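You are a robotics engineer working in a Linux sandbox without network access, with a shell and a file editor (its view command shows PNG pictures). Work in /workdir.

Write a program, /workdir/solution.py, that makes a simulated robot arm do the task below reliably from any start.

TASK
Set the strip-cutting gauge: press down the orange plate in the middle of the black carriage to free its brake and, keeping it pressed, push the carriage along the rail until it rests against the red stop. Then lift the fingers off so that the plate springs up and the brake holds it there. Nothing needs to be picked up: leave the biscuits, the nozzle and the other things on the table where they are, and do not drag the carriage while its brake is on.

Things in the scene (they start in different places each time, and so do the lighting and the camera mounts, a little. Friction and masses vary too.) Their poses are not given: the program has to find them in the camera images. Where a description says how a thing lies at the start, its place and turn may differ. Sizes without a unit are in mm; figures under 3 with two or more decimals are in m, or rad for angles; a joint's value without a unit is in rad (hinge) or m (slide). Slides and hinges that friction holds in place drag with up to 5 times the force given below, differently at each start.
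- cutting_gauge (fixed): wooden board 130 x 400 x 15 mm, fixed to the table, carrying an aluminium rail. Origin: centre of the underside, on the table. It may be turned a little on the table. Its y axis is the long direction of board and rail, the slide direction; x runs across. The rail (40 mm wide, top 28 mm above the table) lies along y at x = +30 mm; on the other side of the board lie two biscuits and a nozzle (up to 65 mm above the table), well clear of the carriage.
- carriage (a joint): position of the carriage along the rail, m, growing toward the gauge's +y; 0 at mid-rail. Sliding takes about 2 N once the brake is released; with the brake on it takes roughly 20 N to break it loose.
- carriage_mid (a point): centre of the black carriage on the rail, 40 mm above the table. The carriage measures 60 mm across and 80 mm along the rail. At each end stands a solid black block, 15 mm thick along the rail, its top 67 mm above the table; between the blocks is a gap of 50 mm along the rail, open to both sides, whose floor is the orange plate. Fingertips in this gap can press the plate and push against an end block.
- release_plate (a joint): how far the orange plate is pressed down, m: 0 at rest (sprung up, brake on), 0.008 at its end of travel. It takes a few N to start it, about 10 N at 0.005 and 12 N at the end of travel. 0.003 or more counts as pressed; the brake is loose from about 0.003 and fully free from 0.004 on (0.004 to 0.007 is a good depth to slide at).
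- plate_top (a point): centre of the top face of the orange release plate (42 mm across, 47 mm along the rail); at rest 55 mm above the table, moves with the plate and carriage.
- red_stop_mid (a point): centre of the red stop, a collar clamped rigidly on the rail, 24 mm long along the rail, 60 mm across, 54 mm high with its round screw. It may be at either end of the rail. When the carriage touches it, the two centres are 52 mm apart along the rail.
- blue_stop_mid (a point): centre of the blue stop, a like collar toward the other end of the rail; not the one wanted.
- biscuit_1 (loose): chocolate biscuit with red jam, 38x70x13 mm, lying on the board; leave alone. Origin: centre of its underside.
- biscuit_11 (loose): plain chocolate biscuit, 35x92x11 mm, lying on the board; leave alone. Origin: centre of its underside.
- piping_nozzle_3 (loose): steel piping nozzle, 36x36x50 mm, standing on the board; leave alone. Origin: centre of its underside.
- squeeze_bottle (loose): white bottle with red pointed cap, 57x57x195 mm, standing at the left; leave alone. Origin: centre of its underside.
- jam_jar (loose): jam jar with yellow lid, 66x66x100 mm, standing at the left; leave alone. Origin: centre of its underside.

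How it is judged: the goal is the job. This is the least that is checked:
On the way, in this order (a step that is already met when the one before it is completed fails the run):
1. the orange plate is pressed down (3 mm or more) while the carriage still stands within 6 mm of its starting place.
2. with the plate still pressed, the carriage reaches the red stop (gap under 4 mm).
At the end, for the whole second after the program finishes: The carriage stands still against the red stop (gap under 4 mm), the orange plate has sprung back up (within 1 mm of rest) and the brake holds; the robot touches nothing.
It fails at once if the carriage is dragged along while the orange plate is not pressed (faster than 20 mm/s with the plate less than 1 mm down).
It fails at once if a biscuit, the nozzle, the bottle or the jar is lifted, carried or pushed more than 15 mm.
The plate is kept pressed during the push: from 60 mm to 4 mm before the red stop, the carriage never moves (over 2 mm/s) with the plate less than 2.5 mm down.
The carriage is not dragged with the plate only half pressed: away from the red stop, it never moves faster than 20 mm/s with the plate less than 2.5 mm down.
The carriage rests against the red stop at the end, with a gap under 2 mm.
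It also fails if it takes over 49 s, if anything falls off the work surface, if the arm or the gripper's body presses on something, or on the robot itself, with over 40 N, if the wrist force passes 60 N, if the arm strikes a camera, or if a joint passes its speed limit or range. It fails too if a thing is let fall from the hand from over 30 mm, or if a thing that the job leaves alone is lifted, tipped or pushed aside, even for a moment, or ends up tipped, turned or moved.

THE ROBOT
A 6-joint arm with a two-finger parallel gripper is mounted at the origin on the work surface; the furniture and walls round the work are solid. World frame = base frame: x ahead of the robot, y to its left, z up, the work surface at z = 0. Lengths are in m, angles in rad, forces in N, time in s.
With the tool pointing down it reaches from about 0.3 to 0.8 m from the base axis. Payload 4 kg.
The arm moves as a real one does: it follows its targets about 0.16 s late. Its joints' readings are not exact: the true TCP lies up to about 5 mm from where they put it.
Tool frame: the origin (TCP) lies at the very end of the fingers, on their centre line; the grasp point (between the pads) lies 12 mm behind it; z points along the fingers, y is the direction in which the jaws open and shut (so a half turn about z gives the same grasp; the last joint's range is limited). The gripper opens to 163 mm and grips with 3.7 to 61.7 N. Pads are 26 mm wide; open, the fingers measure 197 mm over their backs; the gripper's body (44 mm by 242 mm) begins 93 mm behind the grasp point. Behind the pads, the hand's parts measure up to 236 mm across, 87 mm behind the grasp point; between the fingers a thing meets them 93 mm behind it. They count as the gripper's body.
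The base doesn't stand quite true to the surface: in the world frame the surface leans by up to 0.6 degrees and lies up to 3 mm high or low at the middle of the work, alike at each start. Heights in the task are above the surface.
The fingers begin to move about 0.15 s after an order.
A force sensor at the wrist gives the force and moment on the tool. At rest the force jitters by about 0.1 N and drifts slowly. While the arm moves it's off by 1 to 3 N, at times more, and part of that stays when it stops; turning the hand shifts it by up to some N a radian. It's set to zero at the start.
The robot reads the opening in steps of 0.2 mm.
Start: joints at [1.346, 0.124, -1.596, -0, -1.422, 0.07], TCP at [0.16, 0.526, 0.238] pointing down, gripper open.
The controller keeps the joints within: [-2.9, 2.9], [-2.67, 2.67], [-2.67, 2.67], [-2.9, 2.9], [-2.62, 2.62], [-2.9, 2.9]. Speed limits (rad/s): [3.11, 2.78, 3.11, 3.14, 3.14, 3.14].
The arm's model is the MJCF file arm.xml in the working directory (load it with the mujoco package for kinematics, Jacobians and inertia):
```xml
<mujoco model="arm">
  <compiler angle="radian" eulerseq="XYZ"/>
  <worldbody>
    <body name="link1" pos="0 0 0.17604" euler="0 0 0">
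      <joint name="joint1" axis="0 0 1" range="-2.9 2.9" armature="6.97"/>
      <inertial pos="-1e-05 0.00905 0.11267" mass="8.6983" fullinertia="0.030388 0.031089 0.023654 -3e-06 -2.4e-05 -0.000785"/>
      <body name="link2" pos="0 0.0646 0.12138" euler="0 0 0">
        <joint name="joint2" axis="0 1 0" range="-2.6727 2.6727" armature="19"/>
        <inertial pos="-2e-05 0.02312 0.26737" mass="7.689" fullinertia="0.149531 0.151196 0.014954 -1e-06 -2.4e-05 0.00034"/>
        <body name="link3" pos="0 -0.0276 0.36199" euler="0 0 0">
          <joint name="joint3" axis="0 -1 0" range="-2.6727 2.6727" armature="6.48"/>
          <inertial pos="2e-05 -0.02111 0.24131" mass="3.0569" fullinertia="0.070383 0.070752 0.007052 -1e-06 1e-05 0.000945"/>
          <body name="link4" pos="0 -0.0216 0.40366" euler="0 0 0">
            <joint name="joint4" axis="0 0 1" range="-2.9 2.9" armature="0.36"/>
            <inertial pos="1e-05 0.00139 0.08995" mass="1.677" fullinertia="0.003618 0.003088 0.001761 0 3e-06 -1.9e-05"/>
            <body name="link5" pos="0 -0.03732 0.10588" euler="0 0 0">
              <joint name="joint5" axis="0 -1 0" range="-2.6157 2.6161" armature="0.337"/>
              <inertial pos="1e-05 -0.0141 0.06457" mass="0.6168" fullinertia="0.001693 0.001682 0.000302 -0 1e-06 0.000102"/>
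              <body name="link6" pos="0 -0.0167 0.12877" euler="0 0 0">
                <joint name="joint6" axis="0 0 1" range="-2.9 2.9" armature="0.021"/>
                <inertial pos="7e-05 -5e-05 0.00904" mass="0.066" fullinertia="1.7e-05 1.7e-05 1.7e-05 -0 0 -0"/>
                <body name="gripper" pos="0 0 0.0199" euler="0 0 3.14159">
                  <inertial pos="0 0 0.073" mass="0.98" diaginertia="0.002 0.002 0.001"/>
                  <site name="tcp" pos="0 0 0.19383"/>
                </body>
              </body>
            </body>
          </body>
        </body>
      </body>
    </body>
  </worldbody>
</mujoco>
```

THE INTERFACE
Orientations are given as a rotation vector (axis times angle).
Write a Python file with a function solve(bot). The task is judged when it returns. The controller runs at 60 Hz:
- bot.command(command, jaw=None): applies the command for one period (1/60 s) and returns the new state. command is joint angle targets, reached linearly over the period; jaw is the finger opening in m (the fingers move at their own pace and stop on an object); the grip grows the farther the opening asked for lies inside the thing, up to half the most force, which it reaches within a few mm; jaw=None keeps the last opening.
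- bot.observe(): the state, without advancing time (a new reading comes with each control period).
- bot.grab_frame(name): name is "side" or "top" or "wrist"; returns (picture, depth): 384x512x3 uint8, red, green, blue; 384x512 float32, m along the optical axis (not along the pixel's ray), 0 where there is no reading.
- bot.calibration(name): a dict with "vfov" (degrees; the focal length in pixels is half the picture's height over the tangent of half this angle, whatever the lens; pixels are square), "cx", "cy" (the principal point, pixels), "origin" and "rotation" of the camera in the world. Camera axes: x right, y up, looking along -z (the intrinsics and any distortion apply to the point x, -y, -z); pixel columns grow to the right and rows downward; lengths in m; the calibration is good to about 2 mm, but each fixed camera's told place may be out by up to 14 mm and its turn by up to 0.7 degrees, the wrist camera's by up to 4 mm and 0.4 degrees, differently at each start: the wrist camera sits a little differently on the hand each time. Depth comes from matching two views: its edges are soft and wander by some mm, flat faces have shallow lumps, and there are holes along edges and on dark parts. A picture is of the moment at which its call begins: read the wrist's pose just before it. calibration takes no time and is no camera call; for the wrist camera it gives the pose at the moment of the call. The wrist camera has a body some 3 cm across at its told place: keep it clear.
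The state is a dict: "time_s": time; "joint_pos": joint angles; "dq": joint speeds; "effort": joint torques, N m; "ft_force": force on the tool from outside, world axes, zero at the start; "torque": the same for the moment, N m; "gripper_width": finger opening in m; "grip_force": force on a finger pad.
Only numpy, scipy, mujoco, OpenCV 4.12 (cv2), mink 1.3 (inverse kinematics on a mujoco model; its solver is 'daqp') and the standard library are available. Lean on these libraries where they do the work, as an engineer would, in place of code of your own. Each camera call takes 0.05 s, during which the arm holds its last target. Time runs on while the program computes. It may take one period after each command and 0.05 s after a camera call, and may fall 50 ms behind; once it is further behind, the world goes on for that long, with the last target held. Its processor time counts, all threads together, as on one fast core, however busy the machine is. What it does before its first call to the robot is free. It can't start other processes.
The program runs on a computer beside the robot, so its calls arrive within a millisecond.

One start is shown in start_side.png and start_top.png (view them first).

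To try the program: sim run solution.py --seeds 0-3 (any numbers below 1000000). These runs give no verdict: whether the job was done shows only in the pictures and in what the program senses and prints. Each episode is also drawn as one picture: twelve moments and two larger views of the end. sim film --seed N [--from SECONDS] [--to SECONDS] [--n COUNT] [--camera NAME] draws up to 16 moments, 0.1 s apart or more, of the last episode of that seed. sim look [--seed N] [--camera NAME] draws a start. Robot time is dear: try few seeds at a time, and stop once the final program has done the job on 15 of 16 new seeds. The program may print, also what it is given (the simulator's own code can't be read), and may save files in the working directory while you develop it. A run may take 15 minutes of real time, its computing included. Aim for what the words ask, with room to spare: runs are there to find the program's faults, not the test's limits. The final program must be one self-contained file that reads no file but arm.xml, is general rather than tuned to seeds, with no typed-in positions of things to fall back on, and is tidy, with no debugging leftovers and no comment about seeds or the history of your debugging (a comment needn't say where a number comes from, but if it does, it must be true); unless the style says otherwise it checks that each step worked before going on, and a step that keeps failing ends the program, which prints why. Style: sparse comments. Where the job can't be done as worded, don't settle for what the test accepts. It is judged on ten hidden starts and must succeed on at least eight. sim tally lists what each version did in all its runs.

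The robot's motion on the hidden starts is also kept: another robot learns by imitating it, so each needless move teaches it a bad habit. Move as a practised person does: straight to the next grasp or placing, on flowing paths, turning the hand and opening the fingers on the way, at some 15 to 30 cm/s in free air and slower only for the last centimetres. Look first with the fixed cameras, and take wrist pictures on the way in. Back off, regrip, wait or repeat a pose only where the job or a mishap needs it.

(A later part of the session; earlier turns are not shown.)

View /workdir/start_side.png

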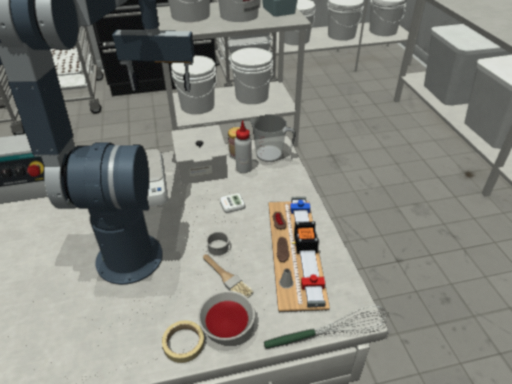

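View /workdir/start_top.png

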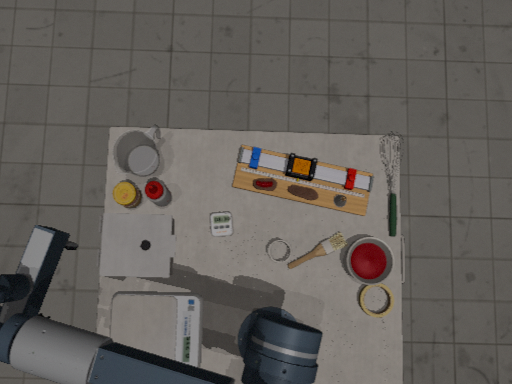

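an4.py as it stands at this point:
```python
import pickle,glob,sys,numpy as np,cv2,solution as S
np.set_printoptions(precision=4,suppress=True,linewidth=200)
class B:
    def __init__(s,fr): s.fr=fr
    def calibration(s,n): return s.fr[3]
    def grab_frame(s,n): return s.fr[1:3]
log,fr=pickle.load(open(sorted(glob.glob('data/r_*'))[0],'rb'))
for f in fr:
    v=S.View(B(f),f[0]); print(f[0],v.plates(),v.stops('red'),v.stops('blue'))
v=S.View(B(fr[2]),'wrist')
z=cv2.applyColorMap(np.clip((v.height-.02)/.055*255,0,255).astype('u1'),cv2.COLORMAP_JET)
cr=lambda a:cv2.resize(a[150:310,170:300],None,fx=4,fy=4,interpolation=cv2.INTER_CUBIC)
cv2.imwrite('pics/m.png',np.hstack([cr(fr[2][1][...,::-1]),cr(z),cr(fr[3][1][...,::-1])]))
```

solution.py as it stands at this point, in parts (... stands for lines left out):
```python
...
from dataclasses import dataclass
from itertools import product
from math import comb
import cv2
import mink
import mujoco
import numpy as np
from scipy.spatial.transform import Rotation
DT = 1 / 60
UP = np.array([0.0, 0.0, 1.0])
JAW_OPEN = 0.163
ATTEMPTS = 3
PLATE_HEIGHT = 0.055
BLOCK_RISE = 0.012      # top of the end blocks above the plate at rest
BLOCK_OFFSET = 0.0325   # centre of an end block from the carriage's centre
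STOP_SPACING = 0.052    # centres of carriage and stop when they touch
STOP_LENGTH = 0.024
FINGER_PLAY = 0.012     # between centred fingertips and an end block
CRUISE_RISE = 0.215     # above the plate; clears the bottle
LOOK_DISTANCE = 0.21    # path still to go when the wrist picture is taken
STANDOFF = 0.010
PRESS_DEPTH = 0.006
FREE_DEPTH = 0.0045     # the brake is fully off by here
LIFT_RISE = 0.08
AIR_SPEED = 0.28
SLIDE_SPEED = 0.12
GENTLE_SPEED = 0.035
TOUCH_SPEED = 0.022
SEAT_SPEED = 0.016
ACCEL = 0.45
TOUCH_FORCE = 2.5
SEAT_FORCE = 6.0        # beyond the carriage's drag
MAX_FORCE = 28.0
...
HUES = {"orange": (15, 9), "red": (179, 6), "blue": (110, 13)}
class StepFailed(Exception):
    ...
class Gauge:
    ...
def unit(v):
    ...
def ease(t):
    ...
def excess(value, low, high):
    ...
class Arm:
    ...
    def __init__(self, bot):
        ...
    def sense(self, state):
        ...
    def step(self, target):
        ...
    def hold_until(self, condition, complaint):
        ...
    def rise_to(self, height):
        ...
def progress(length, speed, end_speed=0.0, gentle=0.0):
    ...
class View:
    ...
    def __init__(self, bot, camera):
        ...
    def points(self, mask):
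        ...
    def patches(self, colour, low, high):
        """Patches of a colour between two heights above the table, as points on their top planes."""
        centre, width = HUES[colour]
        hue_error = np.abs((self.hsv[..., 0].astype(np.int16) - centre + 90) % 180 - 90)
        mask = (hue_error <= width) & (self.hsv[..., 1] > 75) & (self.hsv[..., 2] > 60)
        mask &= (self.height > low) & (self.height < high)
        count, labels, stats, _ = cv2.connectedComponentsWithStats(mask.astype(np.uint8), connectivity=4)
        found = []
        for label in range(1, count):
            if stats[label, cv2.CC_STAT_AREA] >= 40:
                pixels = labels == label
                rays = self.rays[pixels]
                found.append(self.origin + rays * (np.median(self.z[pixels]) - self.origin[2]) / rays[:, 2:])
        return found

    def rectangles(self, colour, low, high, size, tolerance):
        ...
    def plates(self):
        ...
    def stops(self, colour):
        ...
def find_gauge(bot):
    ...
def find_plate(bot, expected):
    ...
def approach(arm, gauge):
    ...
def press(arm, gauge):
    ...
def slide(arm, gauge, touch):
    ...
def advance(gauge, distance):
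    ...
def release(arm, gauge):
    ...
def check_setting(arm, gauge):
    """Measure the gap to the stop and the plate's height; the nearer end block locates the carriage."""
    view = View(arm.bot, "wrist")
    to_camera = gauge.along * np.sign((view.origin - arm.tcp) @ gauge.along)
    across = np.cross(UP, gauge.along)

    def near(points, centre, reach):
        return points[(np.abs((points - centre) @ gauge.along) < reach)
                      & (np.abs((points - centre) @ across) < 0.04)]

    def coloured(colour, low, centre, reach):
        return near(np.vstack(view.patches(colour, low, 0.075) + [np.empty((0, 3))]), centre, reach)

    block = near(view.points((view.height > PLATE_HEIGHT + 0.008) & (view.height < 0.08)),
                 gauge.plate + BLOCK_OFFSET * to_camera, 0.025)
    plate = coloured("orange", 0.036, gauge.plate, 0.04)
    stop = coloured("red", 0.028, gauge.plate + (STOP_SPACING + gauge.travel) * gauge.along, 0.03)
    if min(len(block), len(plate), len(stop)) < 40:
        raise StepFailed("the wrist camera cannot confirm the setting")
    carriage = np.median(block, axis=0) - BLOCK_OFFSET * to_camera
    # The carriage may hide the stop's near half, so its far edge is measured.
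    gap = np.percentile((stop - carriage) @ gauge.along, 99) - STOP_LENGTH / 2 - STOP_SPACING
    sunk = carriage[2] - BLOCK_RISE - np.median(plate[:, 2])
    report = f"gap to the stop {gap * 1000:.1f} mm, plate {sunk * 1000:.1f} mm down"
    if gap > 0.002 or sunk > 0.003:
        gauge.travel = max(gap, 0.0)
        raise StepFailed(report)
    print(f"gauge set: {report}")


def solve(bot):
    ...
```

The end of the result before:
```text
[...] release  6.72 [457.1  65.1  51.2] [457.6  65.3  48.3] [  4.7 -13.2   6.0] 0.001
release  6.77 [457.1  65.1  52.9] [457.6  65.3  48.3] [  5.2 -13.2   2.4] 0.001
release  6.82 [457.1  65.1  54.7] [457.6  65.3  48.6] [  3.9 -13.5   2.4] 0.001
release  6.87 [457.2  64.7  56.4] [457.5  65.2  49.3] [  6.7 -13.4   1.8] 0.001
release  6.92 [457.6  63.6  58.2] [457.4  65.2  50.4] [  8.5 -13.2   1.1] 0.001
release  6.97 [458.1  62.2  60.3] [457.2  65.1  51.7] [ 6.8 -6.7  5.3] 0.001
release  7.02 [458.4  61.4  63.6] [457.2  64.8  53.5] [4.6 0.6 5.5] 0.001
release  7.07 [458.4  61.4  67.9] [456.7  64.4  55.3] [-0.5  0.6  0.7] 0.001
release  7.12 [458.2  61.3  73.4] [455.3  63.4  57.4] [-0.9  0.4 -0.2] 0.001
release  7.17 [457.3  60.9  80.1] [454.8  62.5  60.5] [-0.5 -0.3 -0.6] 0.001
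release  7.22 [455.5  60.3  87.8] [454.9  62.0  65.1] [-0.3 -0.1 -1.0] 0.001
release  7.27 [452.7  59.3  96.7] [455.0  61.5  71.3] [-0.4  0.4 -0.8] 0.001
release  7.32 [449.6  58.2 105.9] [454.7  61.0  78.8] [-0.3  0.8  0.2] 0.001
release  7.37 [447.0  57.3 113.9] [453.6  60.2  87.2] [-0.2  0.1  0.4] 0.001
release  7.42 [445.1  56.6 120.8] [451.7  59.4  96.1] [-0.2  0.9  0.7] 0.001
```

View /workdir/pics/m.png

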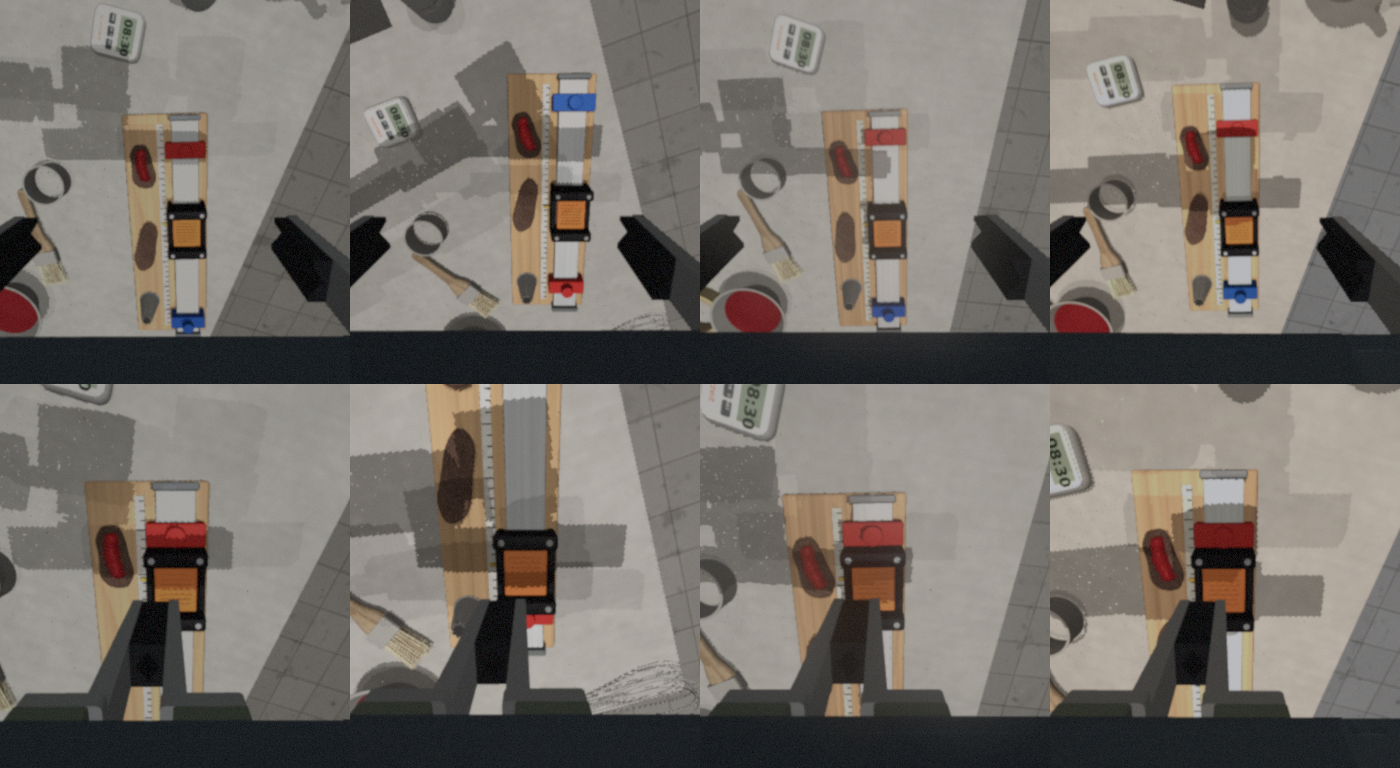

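```bash
cd /workdir; python - <<'E'
s=open('solution.py').read()
def rep(a,b):
    global s
    assert s.count(a)==1,a
    s=s.replace(a,b)
rep('''    if min(len(block), len(plate), len(stop)) < 40:''','''    stop = stop[np.abs((stop - gauge.plate) @ across) > 0.016]   # without its raised screw
    if min(len(block), len(plate), len(stop)) < 25:''')
open('solution.py','w').write(s)
E
cat > an6.py <<'E'
import pickle,glob,sys,numpy as np,cv2,solution as S
np.set_printoptions(precision=1,suppress=True,linewidth=200)
class B:
    def __init__(s,fr,k=1,g=1):
        im=fr[1].astype(float); m=im.max(2,keepdims=True); s.im=np.clip((m+(im-m)*k)*g,0,255).astype('u1'); s.fr=fr
    def calibration(s,n): return s.fr[3]
    def grab_frame(s,n): return s.im,s.fr[2]
class A: pass
for fn in sorted(glob.glob('data/r_*')):
    log,fr=pickle.load(open(fn,'rb'))
    g0=S.find_gauge(B(fr[0])); p0=S.find_plate(B(fr[1]),g0.plate); print(fn)
    for k,gn in ((1,1),(.65,1),(.5,1),(1.4,1),(1,.65),(1,.5),(1,1.5)):
        try:
            g=S.find_gauge(B(fr[0],k,gn)); p=S.find_plate(B(fr[1],k,gn),g.plate)
            print('  ',k,gn,(p-p0)*1e3,round((g.travel-g0.travel)*1e3,1),round(np.degrees(np.cross(g.along,g0.along)[2]),1),end=' ')
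            g.plate=p; S.advance(g,g.travel); a=A(); a.bot=B(fr[2],k,gn); a.tcp=g.plate; S.check_setting(a,g)
        except S.StepFailed as e: print('  ',k,gn,'FAIL',e)
E
python an6.py
```

```text
data/r_1799213923745883350.pkl
   1 1 [0. 0. 0.] 0.0 0.0 gauge set: gap to the stop -0.8 mm, plate -0.4 mm down
   0.65 1 [ 0.3 -0.2  0. ] -0.8 -0.0 gauge set: gap to the stop -2.0 mm, plate -0.4 mm down
   0.5 1 [ 0.8 -0.7  0. ] -0.7 -0.3 gauge set: gap to the stop -1.9 mm, plate -0.4 mm down
   1.4 1 [-0.1  0.1  0. ] 0.2 0.0 gauge set: gap to the stop -0.8 mm, plate -0.4 mm down
   1 0.65 [0.  0.3 0. ] 0.8 0.2 gauge set: gap to the stop -0.9 mm, plate -0.4 mm down
   1 0.5 [0.4 0.  0. ] 1.6 0.2 gauge set: gap to the stop -0.9 mm, plate -0.4 mm down
   1 1.5 [-0.  -0.4  0. ] 0.1 0.0 gauge set: gap to the stop -0.8 mm, plate -0.4 mm down
data/r_1799213990002393780.pkl
   1 1 [0. 0. 0.] 0.0 0.0 gauge set: gap to the stop -0.4 mm, plate -0.4 mm down
   0.65 1 [ 0.4 -0.1  0. ] 0.1 0.0 gauge set: gap to the stop -0.4 mm, plate -0.4 mm down
   0.5 1 [ 1.  -0.7  0. ] 0.1 -0.1 gauge set: gap to the stop -0.4 mm, plate -0.4 mm down
   1.4 1 [0. 0. 0.] -0.5 -0.0 gauge set: gap to the stop -0.4 mm, plate -0.4 mm down
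   1 0.65 [ 0.5  0.2 -0. ] -0.1 0.1 gauge set: gap to the stop -0.4 mm, plate -0.4 mm down
   1 0.5 [0.4 0.  0. ] 0.0 0.0 gauge set: gap to the stop -2.3 mm, plate -0.4 mm down
   1 1.5 [ 0.5 -0.  -0. ] -0.2 0.0 gauge set: gap to the stop -0.4 mm, plate -0.4 mm down
data/r_1799213990464818821.pkl
   1 1 [0. 0. 0.] 0.0 0.0 gauge set: gap to the stop -1.3 mm, plate -0.3 mm down
   0.65 1 [0. 0. 0.] -0.3 -0.1 gauge set: gap to the stop -1.2 mm, plate -0.3 mm down
   0.5 1 [ 0.2 -0.2  0. ] -0.4 0.0 gauge set: gap to the stop -1.3 mm, plate -0.3 mm down
   1.4 1 [-0.  0.  0.] 0.0 0.1 gauge set: gap to the stop -1.3 mm, plate -0.3 mm down
   1 0.65 [-0.2 -0.7  0. ] -1.0 -0.1 gauge set: gap to the stop -1.2 mm, plate -0.3 mm down
   1 0.5 [ 0.1 -0.1 -0. ] -1.7 -0.0 gauge set: gap to the stop -1.2 mm, plate -0.3 mm down
   1 1.5 [-0.2 -0.5  0. ] 0.1 0.0 gauge set: gap to the stop -1.4 mm, plate -0.3 mm down
data/r_1799213990973485235.pkl
   1 1 [0. 0. 0.] 0.0 0.0 gauge set: gap to the stop -1.7 mm, plate -0.3 mm down
   0.65 1 [ 0.3 -0.   0. ] -0.1 -0.1 gauge set: gap to the stop -1.7 mm, plate -0.4 mm down
   0.5 1 [ 0.5 -0.4  0. ] -0.2 -0.2 gauge set: gap to the stop -1.6 mm, plate -0.4 mm down
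   1.4 1 [-0.4  0.1 -0. ] 0.2 -0.0 gauge set: gap to the stop -0.7 mm, plate -0.3 mm down
   1 0.65 [0.2 0.2 0. ] 0.0 0.0 gauge set: gap to the stop -1.7 mm, plate -0.4 mm down
   1 0.5 [-0.2  0.2  0. ] 0.4 0.2 gauge set: gap to the stop -1.7 mm, plate -0.4 mm down
   1 1.5 [ 0.  -0.6  0. ] 0.1 -0.1 gauge set: gap to the stop -1.7 mm, plate -0.3 mm down
data/r_1799213991453605368.pkl
   1 1 [0. 0. 0.] 0.0 0.0 gauge set: gap to the stop -1.9 mm, plate -0.1 mm down
   0.65 1 [ 0.7 -0.3  0. ] -0.9 0.1 gauge set: gap to the stop -1.9 mm, plate -0.1 mm down
   0.5 1 [ 0.8 -1.   0. ] -1.0 0.1 gauge set: gap to the stop -1.9 mm, plate -0.1 mm down
   1.4 1 [-0.6  0.2 -0. ] 0.1 -0.0 gauge set: gap to the stop -1.9 mm, plate -0.1 mm down
   1 0.65 [-0.3  0.1 -0. ] -0.2 0.1 gauge set: gap to the stop -1.6 mm, plate -0.1 mm down
   1 0.5 FAIL the top camera shows no orange plate between a red and a blue stop
   1 1.5 [-0.1 -0.1 -0. ] 0.6 -0.1 gauge set: gap to the stop -1.9 mm, plate -0.1 mm down
data/r_1799213997371257351.pkl
   1 1 [0. 0. 0.] 0.0 0.0 gauge set: gap to the stop -0.1 mm, plate -0.5 mm down
   0.65 1 [ 0.  -0.1 -0. ] -0.1 -0.1 gauge set: gap to the stop -0.1 mm, plate -0.5 mm down
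   0.5 1 [ 0.2 -0.4 -0. ] 0.2 -0.2 gauge set: gap to the stop -0.0 mm, plate -0.5 mm down
   1.4 1 [0. 0. 0.] -0.4 0.0 gauge set: gap to the stop -0.1 mm, plate -0.5 mm down
   1 0.65 [ 0.6 -0.5 -0. ] -0.1 -0.1 gauge set: gap to the stop -1.1 mm, plate -0.5 mm down
   1 0.5 [ 0.1 -0.1  0.1] -0.3 0.0 gauge set: gap to the stop -2.1 mm, plate -0.5 mm down
   1 1.5 [ 0.6 -0.5 -0. ] 0.1 -0.0 gauge set: gap to the stop -0.1 mm, plate -0.4 mm down
data/r_1799214065333083371.pkl
   1 1 [0. 0. 0.] 0.0 0.0 gauge set: gap to the stop -0.3 mm, plate -0.3 mm down
   0.65 1 [ 0.  -0.1 -0. ] -0.1 -0.1 gauge set: gap to the stop -0.4 mm, plate -0.3 mm down
   0.5 1 [ 0.2 -0.4 -0. ] 0.2 -0.2 gauge set: gap to the stop -0.6 mm, plate -0.3 mm down
   1.4 1 [0. 0. 0.] -0.4 0.0 gauge set: gap to the stop -0.3 mm, plate -0.3 mm down
   1 0.65 [ 0.6 -0.5 -0. ] -0.1 -0.1 gauge set: gap to the stop -1.3 mm, plate -0.3 mm down
   1 0.5 [ 0.1 -0.1  0.1] -0.3 0.0 gauge set: gap to the stop -1.3 mm, plate -0.3 mm down
   1 1.5 [ 0.6 -0.5 -0. ] 0.1 -0.0 gauge set: gap to the stop -0.3 mm, plate -0.3 mm down
data/r_1799214067529986252.pkl
   1 1 [0. 0. 0.] 0.0 0.0 gauge set: gap to the stop -1.2 mm, plate -0.1 mm down
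   0.65 1 [ 0.2 -0.2  0. ] -0.2 0.1 gauge set: gap to the stop -2.5 mm, plate -0.1 mm down
   0.5 1 [ 0.4 -0.5  0. ] -0.3 -0.1 gauge set: gap to the stop -2.4 mm, plate -0.1 mm down
   1.4 1 [-0.  0.  0.] 0.2 0.1 gauge set: gap to the stop -1.2 mm, plate -0.1 mm down
   1 0.65 [ 0.1 -0.1 -0. ] 0.2 0.1 gauge set: gap to the stop -1.1 mm, plate -0.1 mm down
   1 0.5 FAIL the top camera shows no orange plate between a red and a blue stop
   1 1.5 [ 0.4 -0.1 -0. ] 0.2 -0.1 gauge set: gap to the stop -1.7 mm, plate -0.1 mm down
data/r_1799214068133076473.pkl
   1 1 [0. 0. 0.] 0.0 0.0 gauge set: gap to the stop -0.4 mm, plate -0.1 mm down
   0.65 1 [ 0.4 -0.  -0. ] -0.1 0.0 gauge set: gap to the stop -0.4 mm, plate -0.1 mm down
   0.5 1 FAIL the wrist camera does not show the orange plate
   1.4 1 [-1.4 -0.7 -0.1] -0.3 0.0 gauge set: gap to the stop -0.4 mm, plate -0.1 mm down
   1 0.65 [ 0.5  0.3 -0. ] 0.1 -0.1 gauge set: gap to the stop -0.4 mm, plate -0.1 mm down
   1 0.5 [ 0.5  0.  -0. ] -0.0 -0.1 gauge set: gap to the stop -1.4 mm, plate -0.1 mm down
   1 1.5 [-0.1 -0.1  0. ] -0.1 0.1 gauge set: gap to the stop -0.4 mm, plate -0.1 mm down
data/r_1799214068604269470.pkl
   1 1 [0. 0. 0.] 0.0 0.0 gauge set: gap to the stop -1.4 mm, plate -0.2 mm down
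   0.65 1 [0. 0. 0.] 0.0 -0.1 gauge set: gap to the stop -1.4 mm, plate -0.2 mm down
   0.5 1 [ 0.2 -0.1  0. ] -0.1 -0.1 gauge set: gap to the stop -1.4 mm, plate -0.2 mm down
   1.4 1 [0. 0. 0.] -0.0 -0.0 gauge set: gap to the stop -1.4 mm, plate -0.2 mm down
   1 0.65 [-0.4  0.3  0. ] -0.3 -0.2 gauge set: gap to the stop -2.3 mm, plate -0.2 mm down
   1 0.5 [-0.1 -0.4  0. ] -0.1 -0.1    1 0.5 FAIL the wrist camera cannot confirm the setting
   1 1.5 [-0.2  0.3  0. ] -0.2 -0.0 gauge set: gap to the stop -1.4 mm, plate -0.2 mm down
```

```bash
cd /workdir; sed -i 's/self.hsv\[..., 2\] > 60/self.hsv[..., 2] > 50/' solution.py; python an6.py | grep -E "FAIL|^   1 1 "; sed -n 185,360p solution.py; sim run solution.py --seeds 100-107
```

```text
   1 1 [0. 0. 0.] 0.0 0.0 gauge set: gap to the stop -0.8 mm, plate -0.4 mm down
   1 1 [0. 0. 0.] 0.0 0.0 gauge set: gap to the stop -0.4 mm, plate -0.4 mm down
   1 1 [0. 0. 0.] 0.0 0.0 gauge set: gap to the stop -1.4 mm, plate -0.3 mm down
   1 1 [0. 0. 0.] 0.0 0.0 gauge set: gap to the stop -1.7 mm, plate -0.3 mm down
   1 1 [0. 0. 0.] 0.0 0.0 gauge set: gap to the stop -1.9 mm, plate -0.1 mm down
   1 1 [0. 0. 0.] 0.0 0.0 gauge set: gap to the stop -0.1 mm, plate -0.5 mm down
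   1 1 [0. 0. 0.] 0.0 0.0 gauge set: gap to the stop -0.3 mm, plate -0.3 mm down
   1 1 [0. 0. 0.] 0.0 0.0 gauge set: gap to the stop -1.5 mm, plate -0.1 mm down
   1 1 [0. 0. 0.] 0.0 0.0 gauge set: gap to the stop -0.4 mm, plate -0.1 mm down
   0.5 1 FAIL the wrist camera does not show the orange plate
   1 1 [0. 0. 0.] 0.0 0.0 gauge set: gap to the stop -1.4 mm, plate -0.2 mm down
            along = unit((red - blue) * [1, 1, 0])
            to_red, to_blue = (red - plate) @ along, (plate - blue) @ along
            off_line = abs((plate - red) @ np.cross(UP, along))
            if min(to_red, to_blue) > 0.04 and to_red + to_blue < 0.42 and off_line < 0.012:
                gauge = Gauge(np.append(plate[:2], PLATE_HEIGHT), along, to_red - STOP_SPACING)
                matches.append((off_line, gauge))
        if matches:
            return min(matches, key=lambda match: match[0])[1]
    raise StepFailed("the top camera shows no orange plate between a red and a blue stop")


def find_plate(bot, expected):
    plates = [p for p in View(bot, "wrist").plates() if np.linalg.norm((p - expected)[:2]) < 0.07]
    if len(plates) != 1:
        raise StepFailed("the wrist camera does not show the orange plate")
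    return plates[0]


def approach(arm, gauge):
    """Sweep to just above the plate; a wrist picture on the way corrects the aim, then the fingers shut."""
    start, start_yaw = arm.target, arm.yaw
    end = gauge.plate + STANDOFF * UP
    above = gauge.plate + CRUISE_RISE * UP
    controls = [start, np.append((start + above)[:2] / 2, above[2]), above, above, above - 0.08 * UP, end]
    t, degree = np.linspace(0, 1, 400)[:, None], len(controls) - 1
    curve = sum(comb(degree, i) * t ** i * (1 - t) ** (degree - i) * p for i, p in enumerate(controls))
    arc = np.append(0, np.cumsum(np.linalg.norm(np.diff(curve, axis=0), axis=1)))
    look_at = max(arc[-1] - LOOK_DISTANCE, 0.0)
    # The jaws lie across the rail, whichever way round is nearer.
    turn = (np.arctan2(gauge.along[1], gauge.along[0]) - start_yaw + np.pi / 2) % np.pi - np.pi / 2

    correction = None
    for done in progress(arc[-1], AIR_SPEED, TOUCH_SPEED):
        point = np.array([np.interp(done, arc, axis) for axis in curve.T])
        if done > look_at:
            if correction is None:
                correction = find_plate(arm.bot, gauge.plate) - gauge.plate
                gauge.plate = gauge.plate + correction
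                arm.jaw = 0.0
            point += correction * ease((done - look_at) / (0.85 * (arc[-1] - look_at)))
        arm.yaw = start_yaw + turn * ease(done / (0.75 * arc[-1]))
        arm.step(point)
        if np.linalg.norm(arm.force) > 12:
            raise StepFailed("the hand met something on its way to the plate")
    arm.hold_until(lambda: arm.state["gripper_width"] < 0.03, "the fingers did not shut")


def press(arm, gauge):
    """Feel for the plate and press it down; returns the tool's height at first touch."""
    free_forces = []
    while len(free_forces) < 3 or arm.force[2] - np.median(free_forces, axis=0)[2] < TOUCH_FORCE:
        free_forces.append(arm.force)
        if arm.tcp[2] < gauge.plate[2] - 0.012:
            raise StepFailed("the fingers felt no plate")
        arm.step(arm.target - TOUCH_SPEED * DT * UP)
    arm.force_zero += np.median(free_forces, axis=0)
    touch = arm.tcp[2]

    for _ in range(90):
        if touch - arm.tcp[2] > FREE_DEPTH:
            return touch
        if arm.force[2] > 20:
            break
        # The arm yields a little under load, so its target may creep on past the wanted depth.
        speed = TOUCH_SPEED if arm.target[2] > touch - PRESS_DEPTH else 0.001
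        arm.step(arm.target - speed * DT * UP)
    raise StepFailed(f"the plate went down only {(touch - arm.tcp[2]) * 1000:.1f} mm")


def slide(arm, gauge, touch):
    """Push the pressed carriage until the red stop is felt."""
    along, across = gauge.along, np.cross(UP, gauge.along)
    start, start_target = arm.tcp, arm.target
    press_force, level = arm.force[2], touch - PRESS_DEPTH
    slow_from = gauge.travel - 0.004
    drags, speed = [], 0.0
    while True:
        moved = (arm.tcp - start) @ along
        push = -arm.force @ along
        drag = np.median(drags[len(drags) // 2:]) if len(drags) > 10 else 10.0
        near = moved > gauge.travel - 0.008
        if near and push > drag + SEAT_FORCE:
            break
        if np.linalg.norm(arm.force[:2]) > MAX_FORCE:
            advance(gauge, moved)
            raise StepFailed("the carriage jammed short of the red stop")
        if moved > gauge.travel + FINGER_PLAY + 0.02:
            advance(gauge, moved)
            raise StepFailed("the red stop was not felt")
        if not near:
            drags.append(push)

        ahead = max(slow_from - (arm.target - start_target) @ along, 0.0)
        speed = min(SLIDE_SPEED, speed + 0.6 * ACCEL * DT, np.sqrt(SEAT_SPEED ** 2 + ACCEL * ahead))
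        # Follow the rail's true line and slope: give way to side force, and to a plate that eases off or bottoms.
        sideways = 0.0004 * excess(arm.force @ across, -1.5, 1.5)
        level += 0.0008 * excess(arm.force[2] - press_force, -1.0, 4.0) * DT
        climb = 2.0 * (level - arm.tcp[2])
        arm.step(arm.target + (speed * along + sideways * across + climb * UP) * DT)
    print(f"stop felt after {moved * 1000:.1f} mm (seen at {gauge.travel * 1000:.1f} mm), drag {drag:.1f} N")
    advance(gauge, min(moved, gauge.travel))


def advance(gauge, distance):
    gauge.plate = gauge.plate + distance * gauge.along
    gauge.travel -= distance


def release(arm, gauge):
    """Let the plate up, then ease clear of the end block and rise until the camera is over the rail."""
    along, across = gauge.along, np.cross(UP, gauge.along)
    start = arm.target - ((arm.target - arm.tcp) @ along) * along
    rise = gauge.plate[2] + LIFT_RISE - start[2]
    camera_offset = (arm.bot.calibration("wrist")["origin"] - gauge.plate) @ across
    for done in progress(rise, AIR_SPEED, gentle=0.010):
        back = 0.004 * ease((done - PRESS_DEPTH) / 0.008)
        aside = camera_offset * ease((done - 0.02) / (rise - 0.02))
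        arm.step(start + done * UP - back * along - aside * across)
    arm.hold_until(lambda: arm.tcp[2] > arm.target[2] - 0.008, "the hand did not lift off")


def check_setting(arm, gauge):
    """Measure the gap to the stop and the plate's height; the nearer end block locates the carriage."""
    view = View(arm.bot, "wrist")
    to_camera = gauge.along * np.sign((view.origin - arm.tcp) @ gauge.along)
    across = np.cross(UP, gauge.along)

    def near(points, centre, reach):
        return points[(np.abs((points - centre) @ gauge.along) < reach)
                      & (np.abs((points - centre) @ across) < 0.04)]

    def coloured(colour, low, centre, reach):
        return near(np.vstack(view.patches(colour, low, 0.075) + [np.empty((0, 3))]), centre, reach)

    block = near(view.points((view.height > PLATE_HEIGHT + 0.008) & (view.height < 0.08)),
                 gauge.plate + BLOCK_OFFSET * to_camera, 0.025)
    plate = coloured("orange", 0.036, gauge.plate, 0.04)
    stop = coloured("red", 0.028, gauge.plate + (STOP_SPACING + gauge.travel) * gauge.along, 0.03)
    stop = stop[np.abs((stop - gauge.plate) @ across) > 0.016]   # without its raised screw
    if min(len(block), len(plate), len(stop)) < 25:
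        raise StepFailed("the wrist camera cannot confirm the setting")
    carriage = np.median(block, axis=0) - BLOCK_OFFSET * to_camera
    # The carriage may hide the stop's near half, so its far edge is measured.
    gap = np.percentile((stop - carriage) @ gauge.along, 99) - STOP_LENGTH / 2 - STOP_SPACING
    sunk = carriage[2] - BLOCK_RISE - np.median(plate[:, 2])
    report = f"gap to the stop {gap * 1000:.1f} mm, plate {sunk * 1000:.1f} mm down"
    if gap > 0.002 or sunk > 0.003:
        gauge.travel = max(gap, 0.0)
        raise StepFailed(report)
    print(f"gauge set: {report}")


def solve(bot):
    arm = Arm(bot)
    try:
        gauge = find_gauge(bot)
    except StepFailed as failure:
        print(f"giving up: {failure}")
        return
    for attempt in range(1, ATTEMPTS + 1):
        try:
            approach(arm, gauge)
            touch = press(arm, gauge)
            slide(arm, gauge, touch)
            release(arm, gauge)
            check_setting(arm, gauge)
            return
        except StepFailed as failure:
            print(f"attempt {attempt} failed: {failure}")
            if np.linalg.norm(arm.force) > 2 * TOUCH_FORCE:
                arm.target = arm.tcp
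            arm.rise_to(gauge.plate[2] + LIFT_RISE)
            arm.jaw = JAW_OPEN
            arm.rise_to(gauge.plate[2] + CRUISE_RISE)
    print("giving up: the gauge could not be set")
seed 100: ran (8.62 s)
  peaks (forces smoothed over 0.04 s; joint_speed as a share of its limit): {'wrist_N': 12.35, 'joint_speed': 0.26}
  printed:
    stop felt after 90.9 mm (seen at 88.5 mm), drag 2.4 N
    gauge set: gap to the stop -1.2 mm, plate -0.0 mm down
seed 101: ran (9.47 s)
  peaks (forces smoothed over 0.04 s; joint_speed as a share of its limit): {'wrist_N': 18.27, 'joint_speed': 0.29}
  printed:
    stop felt after 91.0 mm (seen at 78.8 mm), drag 6.5 N
    gauge set: gap to the stop -1.6 mm, plate -0.3 mm down
seed 102: ran (8.38 s)
  peaks (forces smoothed over 0.04 s; joint_speed as a share of its limit): {'wrist_N': 12.86, 'joint_speed': 0.21}
  printed:
    stop felt after 104.9 mm (seen at 103.7 mm), drag 3.3 N
    gauge set: gap to the stop -1.3 mm, plate -0.3 mm down
seed 103: ran (8.52 s)
  peaks (forces smoothed over 0.04 s; joint_speed as a share of its limit): {'wrist_N': 17.52, 'joint_speed': 0.31}
  printed:
    stop felt after 62.0 mm (seen at 48.1 mm), drag 7.7 N
    gauge set: gap to the stop -0.7 mm, plate -0.3 mm down
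seed 104: ran (9.02 s)
  peaks (forces smoothed over 0.04 s; joint_speed as a share of its limit): {'wrist_N': 18.22, 'joint_speed': 0.25}
  printed:
    stop felt after 97.6 mm (seen at 84.8 mm), drag 5.1 N
    gauge set: gap to the stop 0.0 mm, plate -0.2 mm down
seed 105: ran (9.57 s)
  peaks (forces smoothed over 0.04 s; joint_speed as a share of its limit): {'wrist_N': 20.23, 'joint_speed': 0.31}
  printed:
    stop felt after 102.5 mm (seen at 88.0 mm), drag 6.1 N
    gauge set: gap to the stop -2.3 mm, plate -0.3 mm down
seed 106: ran (9.38 s)
  peaks (forces smoothed over 0.04 s; joint_speed as a share of its limit): {'wrist_N': 18.86, 'joint_speed': 0.32}
  printed:
    stop felt after 101.0 mm (seen at 89.5 mm), drag 7.3 N
    gauge set: gap to the stop 0.0 mm, plate -0.3 mm down
seed 107: ran (8.33 s)
  peaks (forces smoothed over 0.04 s; joint_speed as a share of its limit): {'wrist_N': 13.26, 'joint_speed': 0.3}
  printed:
    stop felt after 56.8 mm (seen at 53.7 mm), drag 3.4 N
    gauge set: gap to the stop -1.4 mm, plate -0.2 mm down
seed 100 drawn, picture: /workdir/pics/film_21_100.png
seed 101 drawn, picture: /workdir/pics/film_21_101.png
seed 102 drawn, picture: /workdir/pics/film_21_102.png
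seed 103 drawn, picture: /workdir/pics/film_21_103.png
seed 104 drawn, picture: /workdir/pics/film_21_104.png
seed 105 drawn, picture: /workdir/pics/film_21_105.png
seed 106 drawn, picture: /workdir/pics/film_21_106.png
seed 107 drawn, picture: /workdir/pics/film_21_107.png
8 run
```

```bash
cd /workdir; sim run solution.py --seeds 108-115 | grep -v drawn; python - <<'E'
import cv2,glob,numpy as np
t=[]
for s in range(100,116):
    im=cv2.imread(glob.glob(f'pics/film_*_{s}.png')[0])[675+60:675+400,130:480].copy()
    cv2.putText(im,str(s),(5,20),0,.7,(0,255,255),2); t.append(im)
cv2.imwrite('pics/m.png',np.vstack([np.hstack(t[i:i+4]) for i in range(0,16,4)]))
E
sim tally solution.py | tail -25
```

View /workdir/pics/m.png

View /workdir/pics/film_21_105.png

```text
seed 108: ran (9.0 s)
  peaks (forces smoothed over 0.04 s; joint_speed as a share of its limit): {'wrist_N': 12.9, 'joint_speed': 0.3}
  printed:
    stop felt after 72.9 mm (seen at 64.0 mm), drag 3.2 N
    gauge set: gap to the stop -1.5 mm, plate -0.4 mm down
seed 109: ran (8.8 s)
  peaks (forces smoothed over 0.04 s; joint_speed as a share of its limit): {'wrist_N': 13.65, 'joint_speed': 0.25}
  printed:
    stop felt after 93.5 mm (seen at 89.3 mm), drag 3.0 N
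    gauge set: gap to the stop 0.1 mm, plate -0.1 mm down
seed 110: ran (9.25 s)
  peaks (forces smoothed over 0.04 s; joint_speed as a share of its limit): {'wrist_N': 16.42, 'joint_speed': 0.36}
  printed:
    stop felt after 113.6 mm (seen at 100.7 mm), drag 7.2 N
    gauge set: gap to the stop 0.1 mm, plate -0.2 mm down
seed 111: ran (9.2 s)
  peaks (forces smoothed over 0.04 s; joint_speed as a share of its limit): {'wrist_N': 16.06, 'joint_speed': 0.26}
  printed:
    stop felt after 86.6 mm (seen at 74.5 mm), drag 5.0 N
    gauge set: gap to the stop -0.4 mm, plate -0.1 mm down
seed 112: ran (9.15 s)
  peaks (forces smoothed over 0.04 s; joint_speed as a share of its limit): {'wrist_N': 18.48, 'joint_speed': 0.25}
  printed:
    stop felt after 86.2 mm (seen at 73.2 mm), drag 5.2 N
    gauge set: gap to the stop 0.5 mm, plate -0.2 mm down
seed 113: ran (9.42 s)
  peaks (forces smoothed over 0.04 s; joint_speed as a share of its limit): {'wrist_N': 18.62, 'joint_speed': 0.25}
  printed:
    stop felt after 79.5 mm (seen at 62.0 mm), drag 3.3 N
    gauge set: gap to the stop -1.3 mm, plate -0.0 mm down
seed 114: ran (9.28 s)
  peaks (forces smoothed over 0.04 s; joint_speed as a share of its limit): {'wrist_N': 16.76, 'joint_speed': 0.32}
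  printed:
    stop felt after 125.1 mm (seen at 112.1 mm), drag 7.7 N
    gauge set: gap to the stop -0.4 mm, plate -0.1 mm down
seed 115: ran (9.0 s)
  peaks (forces smoothed over 0.04 s; joint_speed as a share of its limit): {'wrist_N': 19.37, 'joint_speed': 0.28}
  printed:
    stop felt after 90.4 mm (seen at 74.4 mm), drag 4.4 N
    gauge set: gap to the stop -1.4 mm, plate 0.1 mm down
8 run
version 1, probe0.py: 2 runs, on seeds 5-6; peak wrist force 0 N, highest fall 0 mm, largest shift of a thing to be left alone 0 mm
version 2, probe1.py: 1 runs, on seeds 1; peak wrist force 1 N, highest fall 0 mm, largest shift of a thing to be left alone 0 mm
version 3, dbg.py: 1 runs, on seeds 1; peak wrist force 24 N, highest fall 0 mm, largest shift of a thing to be left alone 0 mm
version 4, dbg.py: 5 runs, on seeds 2-6; peak wrist force 30 N, highest fall 0 mm, largest shift of a thing to be left alone 0 mm
version 5, dbg.py: 4 runs, on seeds 6-9; peak wrist force 18 N, highest fall 0 mm, largest shift of a thing to be left alone 0 mm
version 6, solution.py as it stands: 16 runs, on seeds 100-115; peak wrist force 20 N, highest fall 0 mm, largest shift of a thing to be left alone 0 mm
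```

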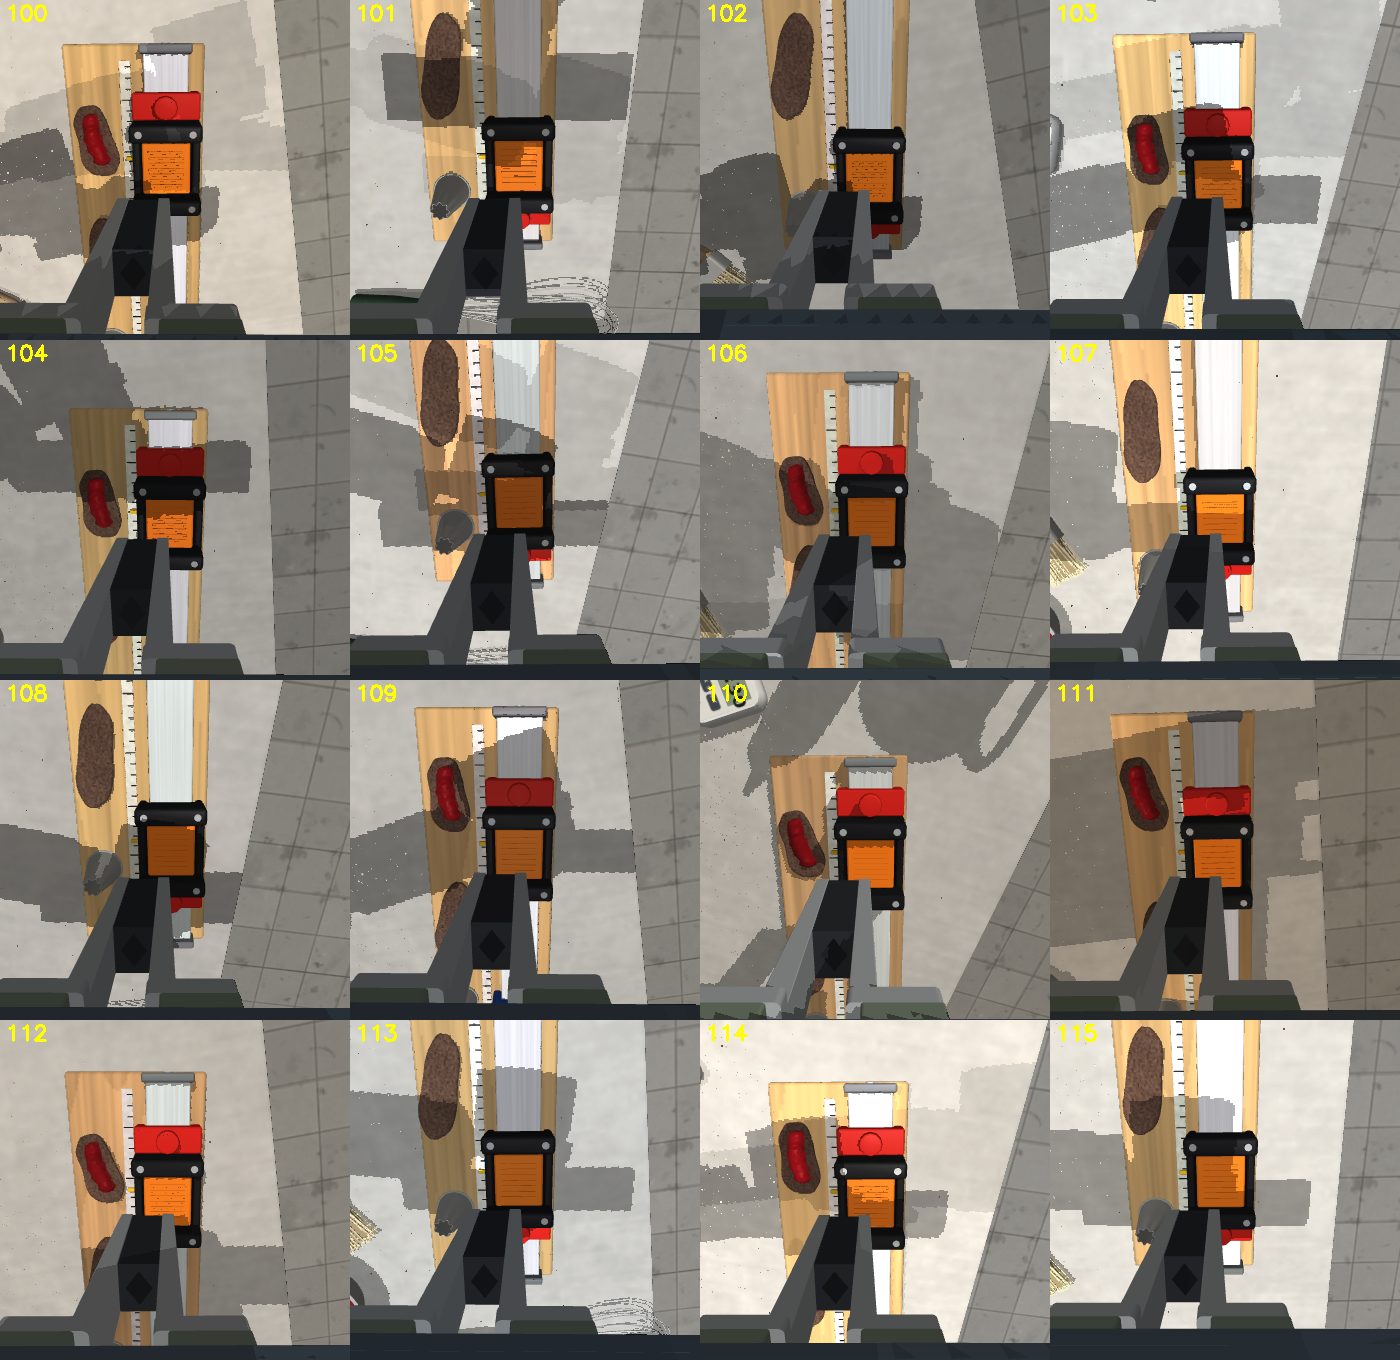

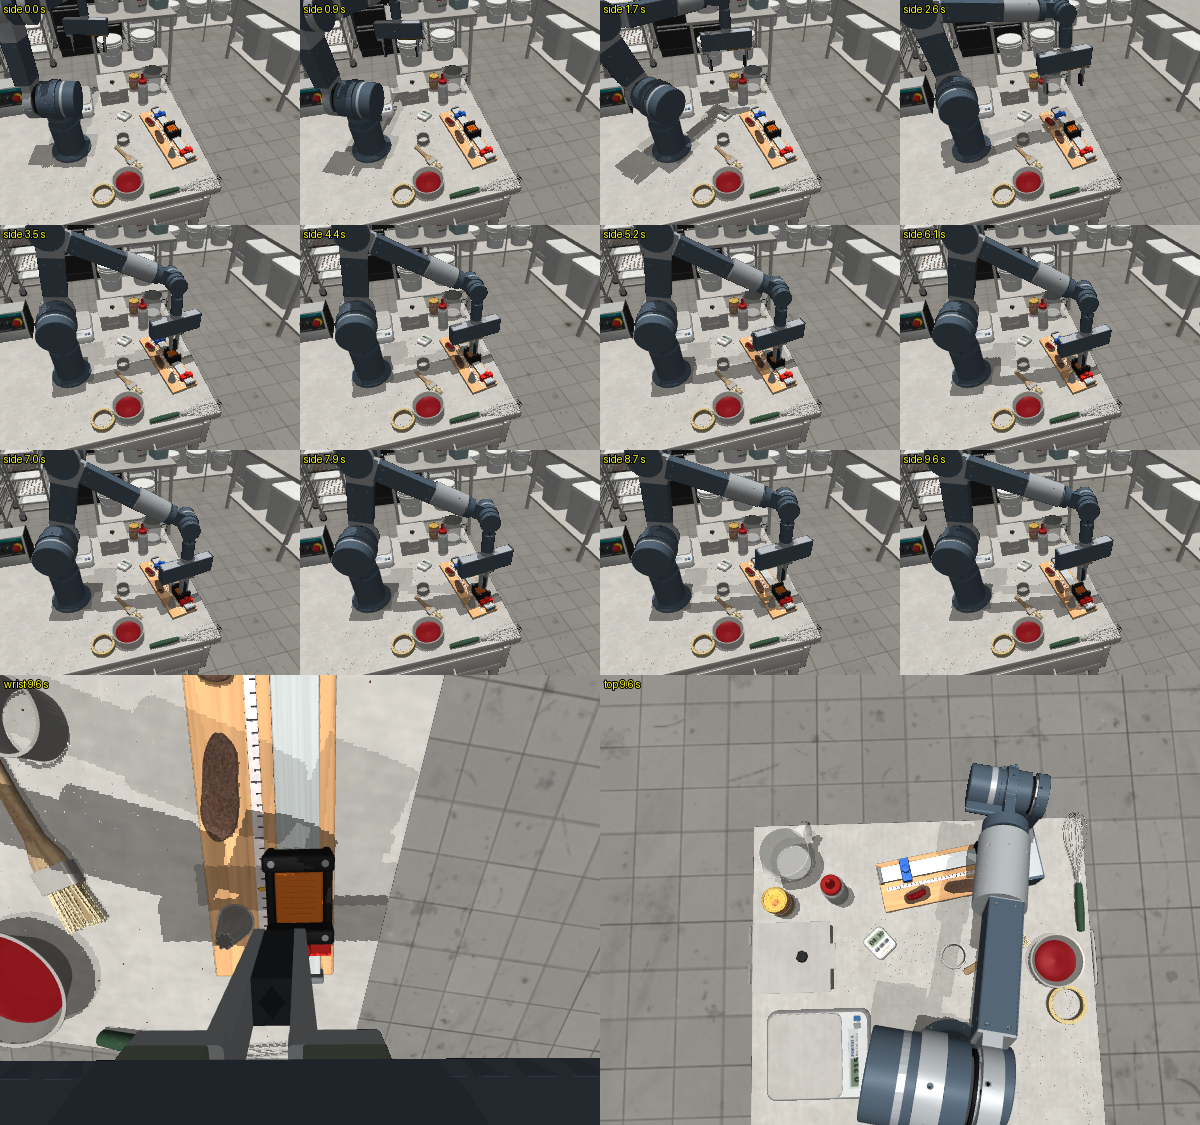

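```bash
cd /workdir; rm -rf an?.py probe?.py dbg.py off.py plot.py summ.py wrap.txt data __pycache__; ls
```

```text
arm.xml
pics
solution.py
start_side.png
start_top.png
```

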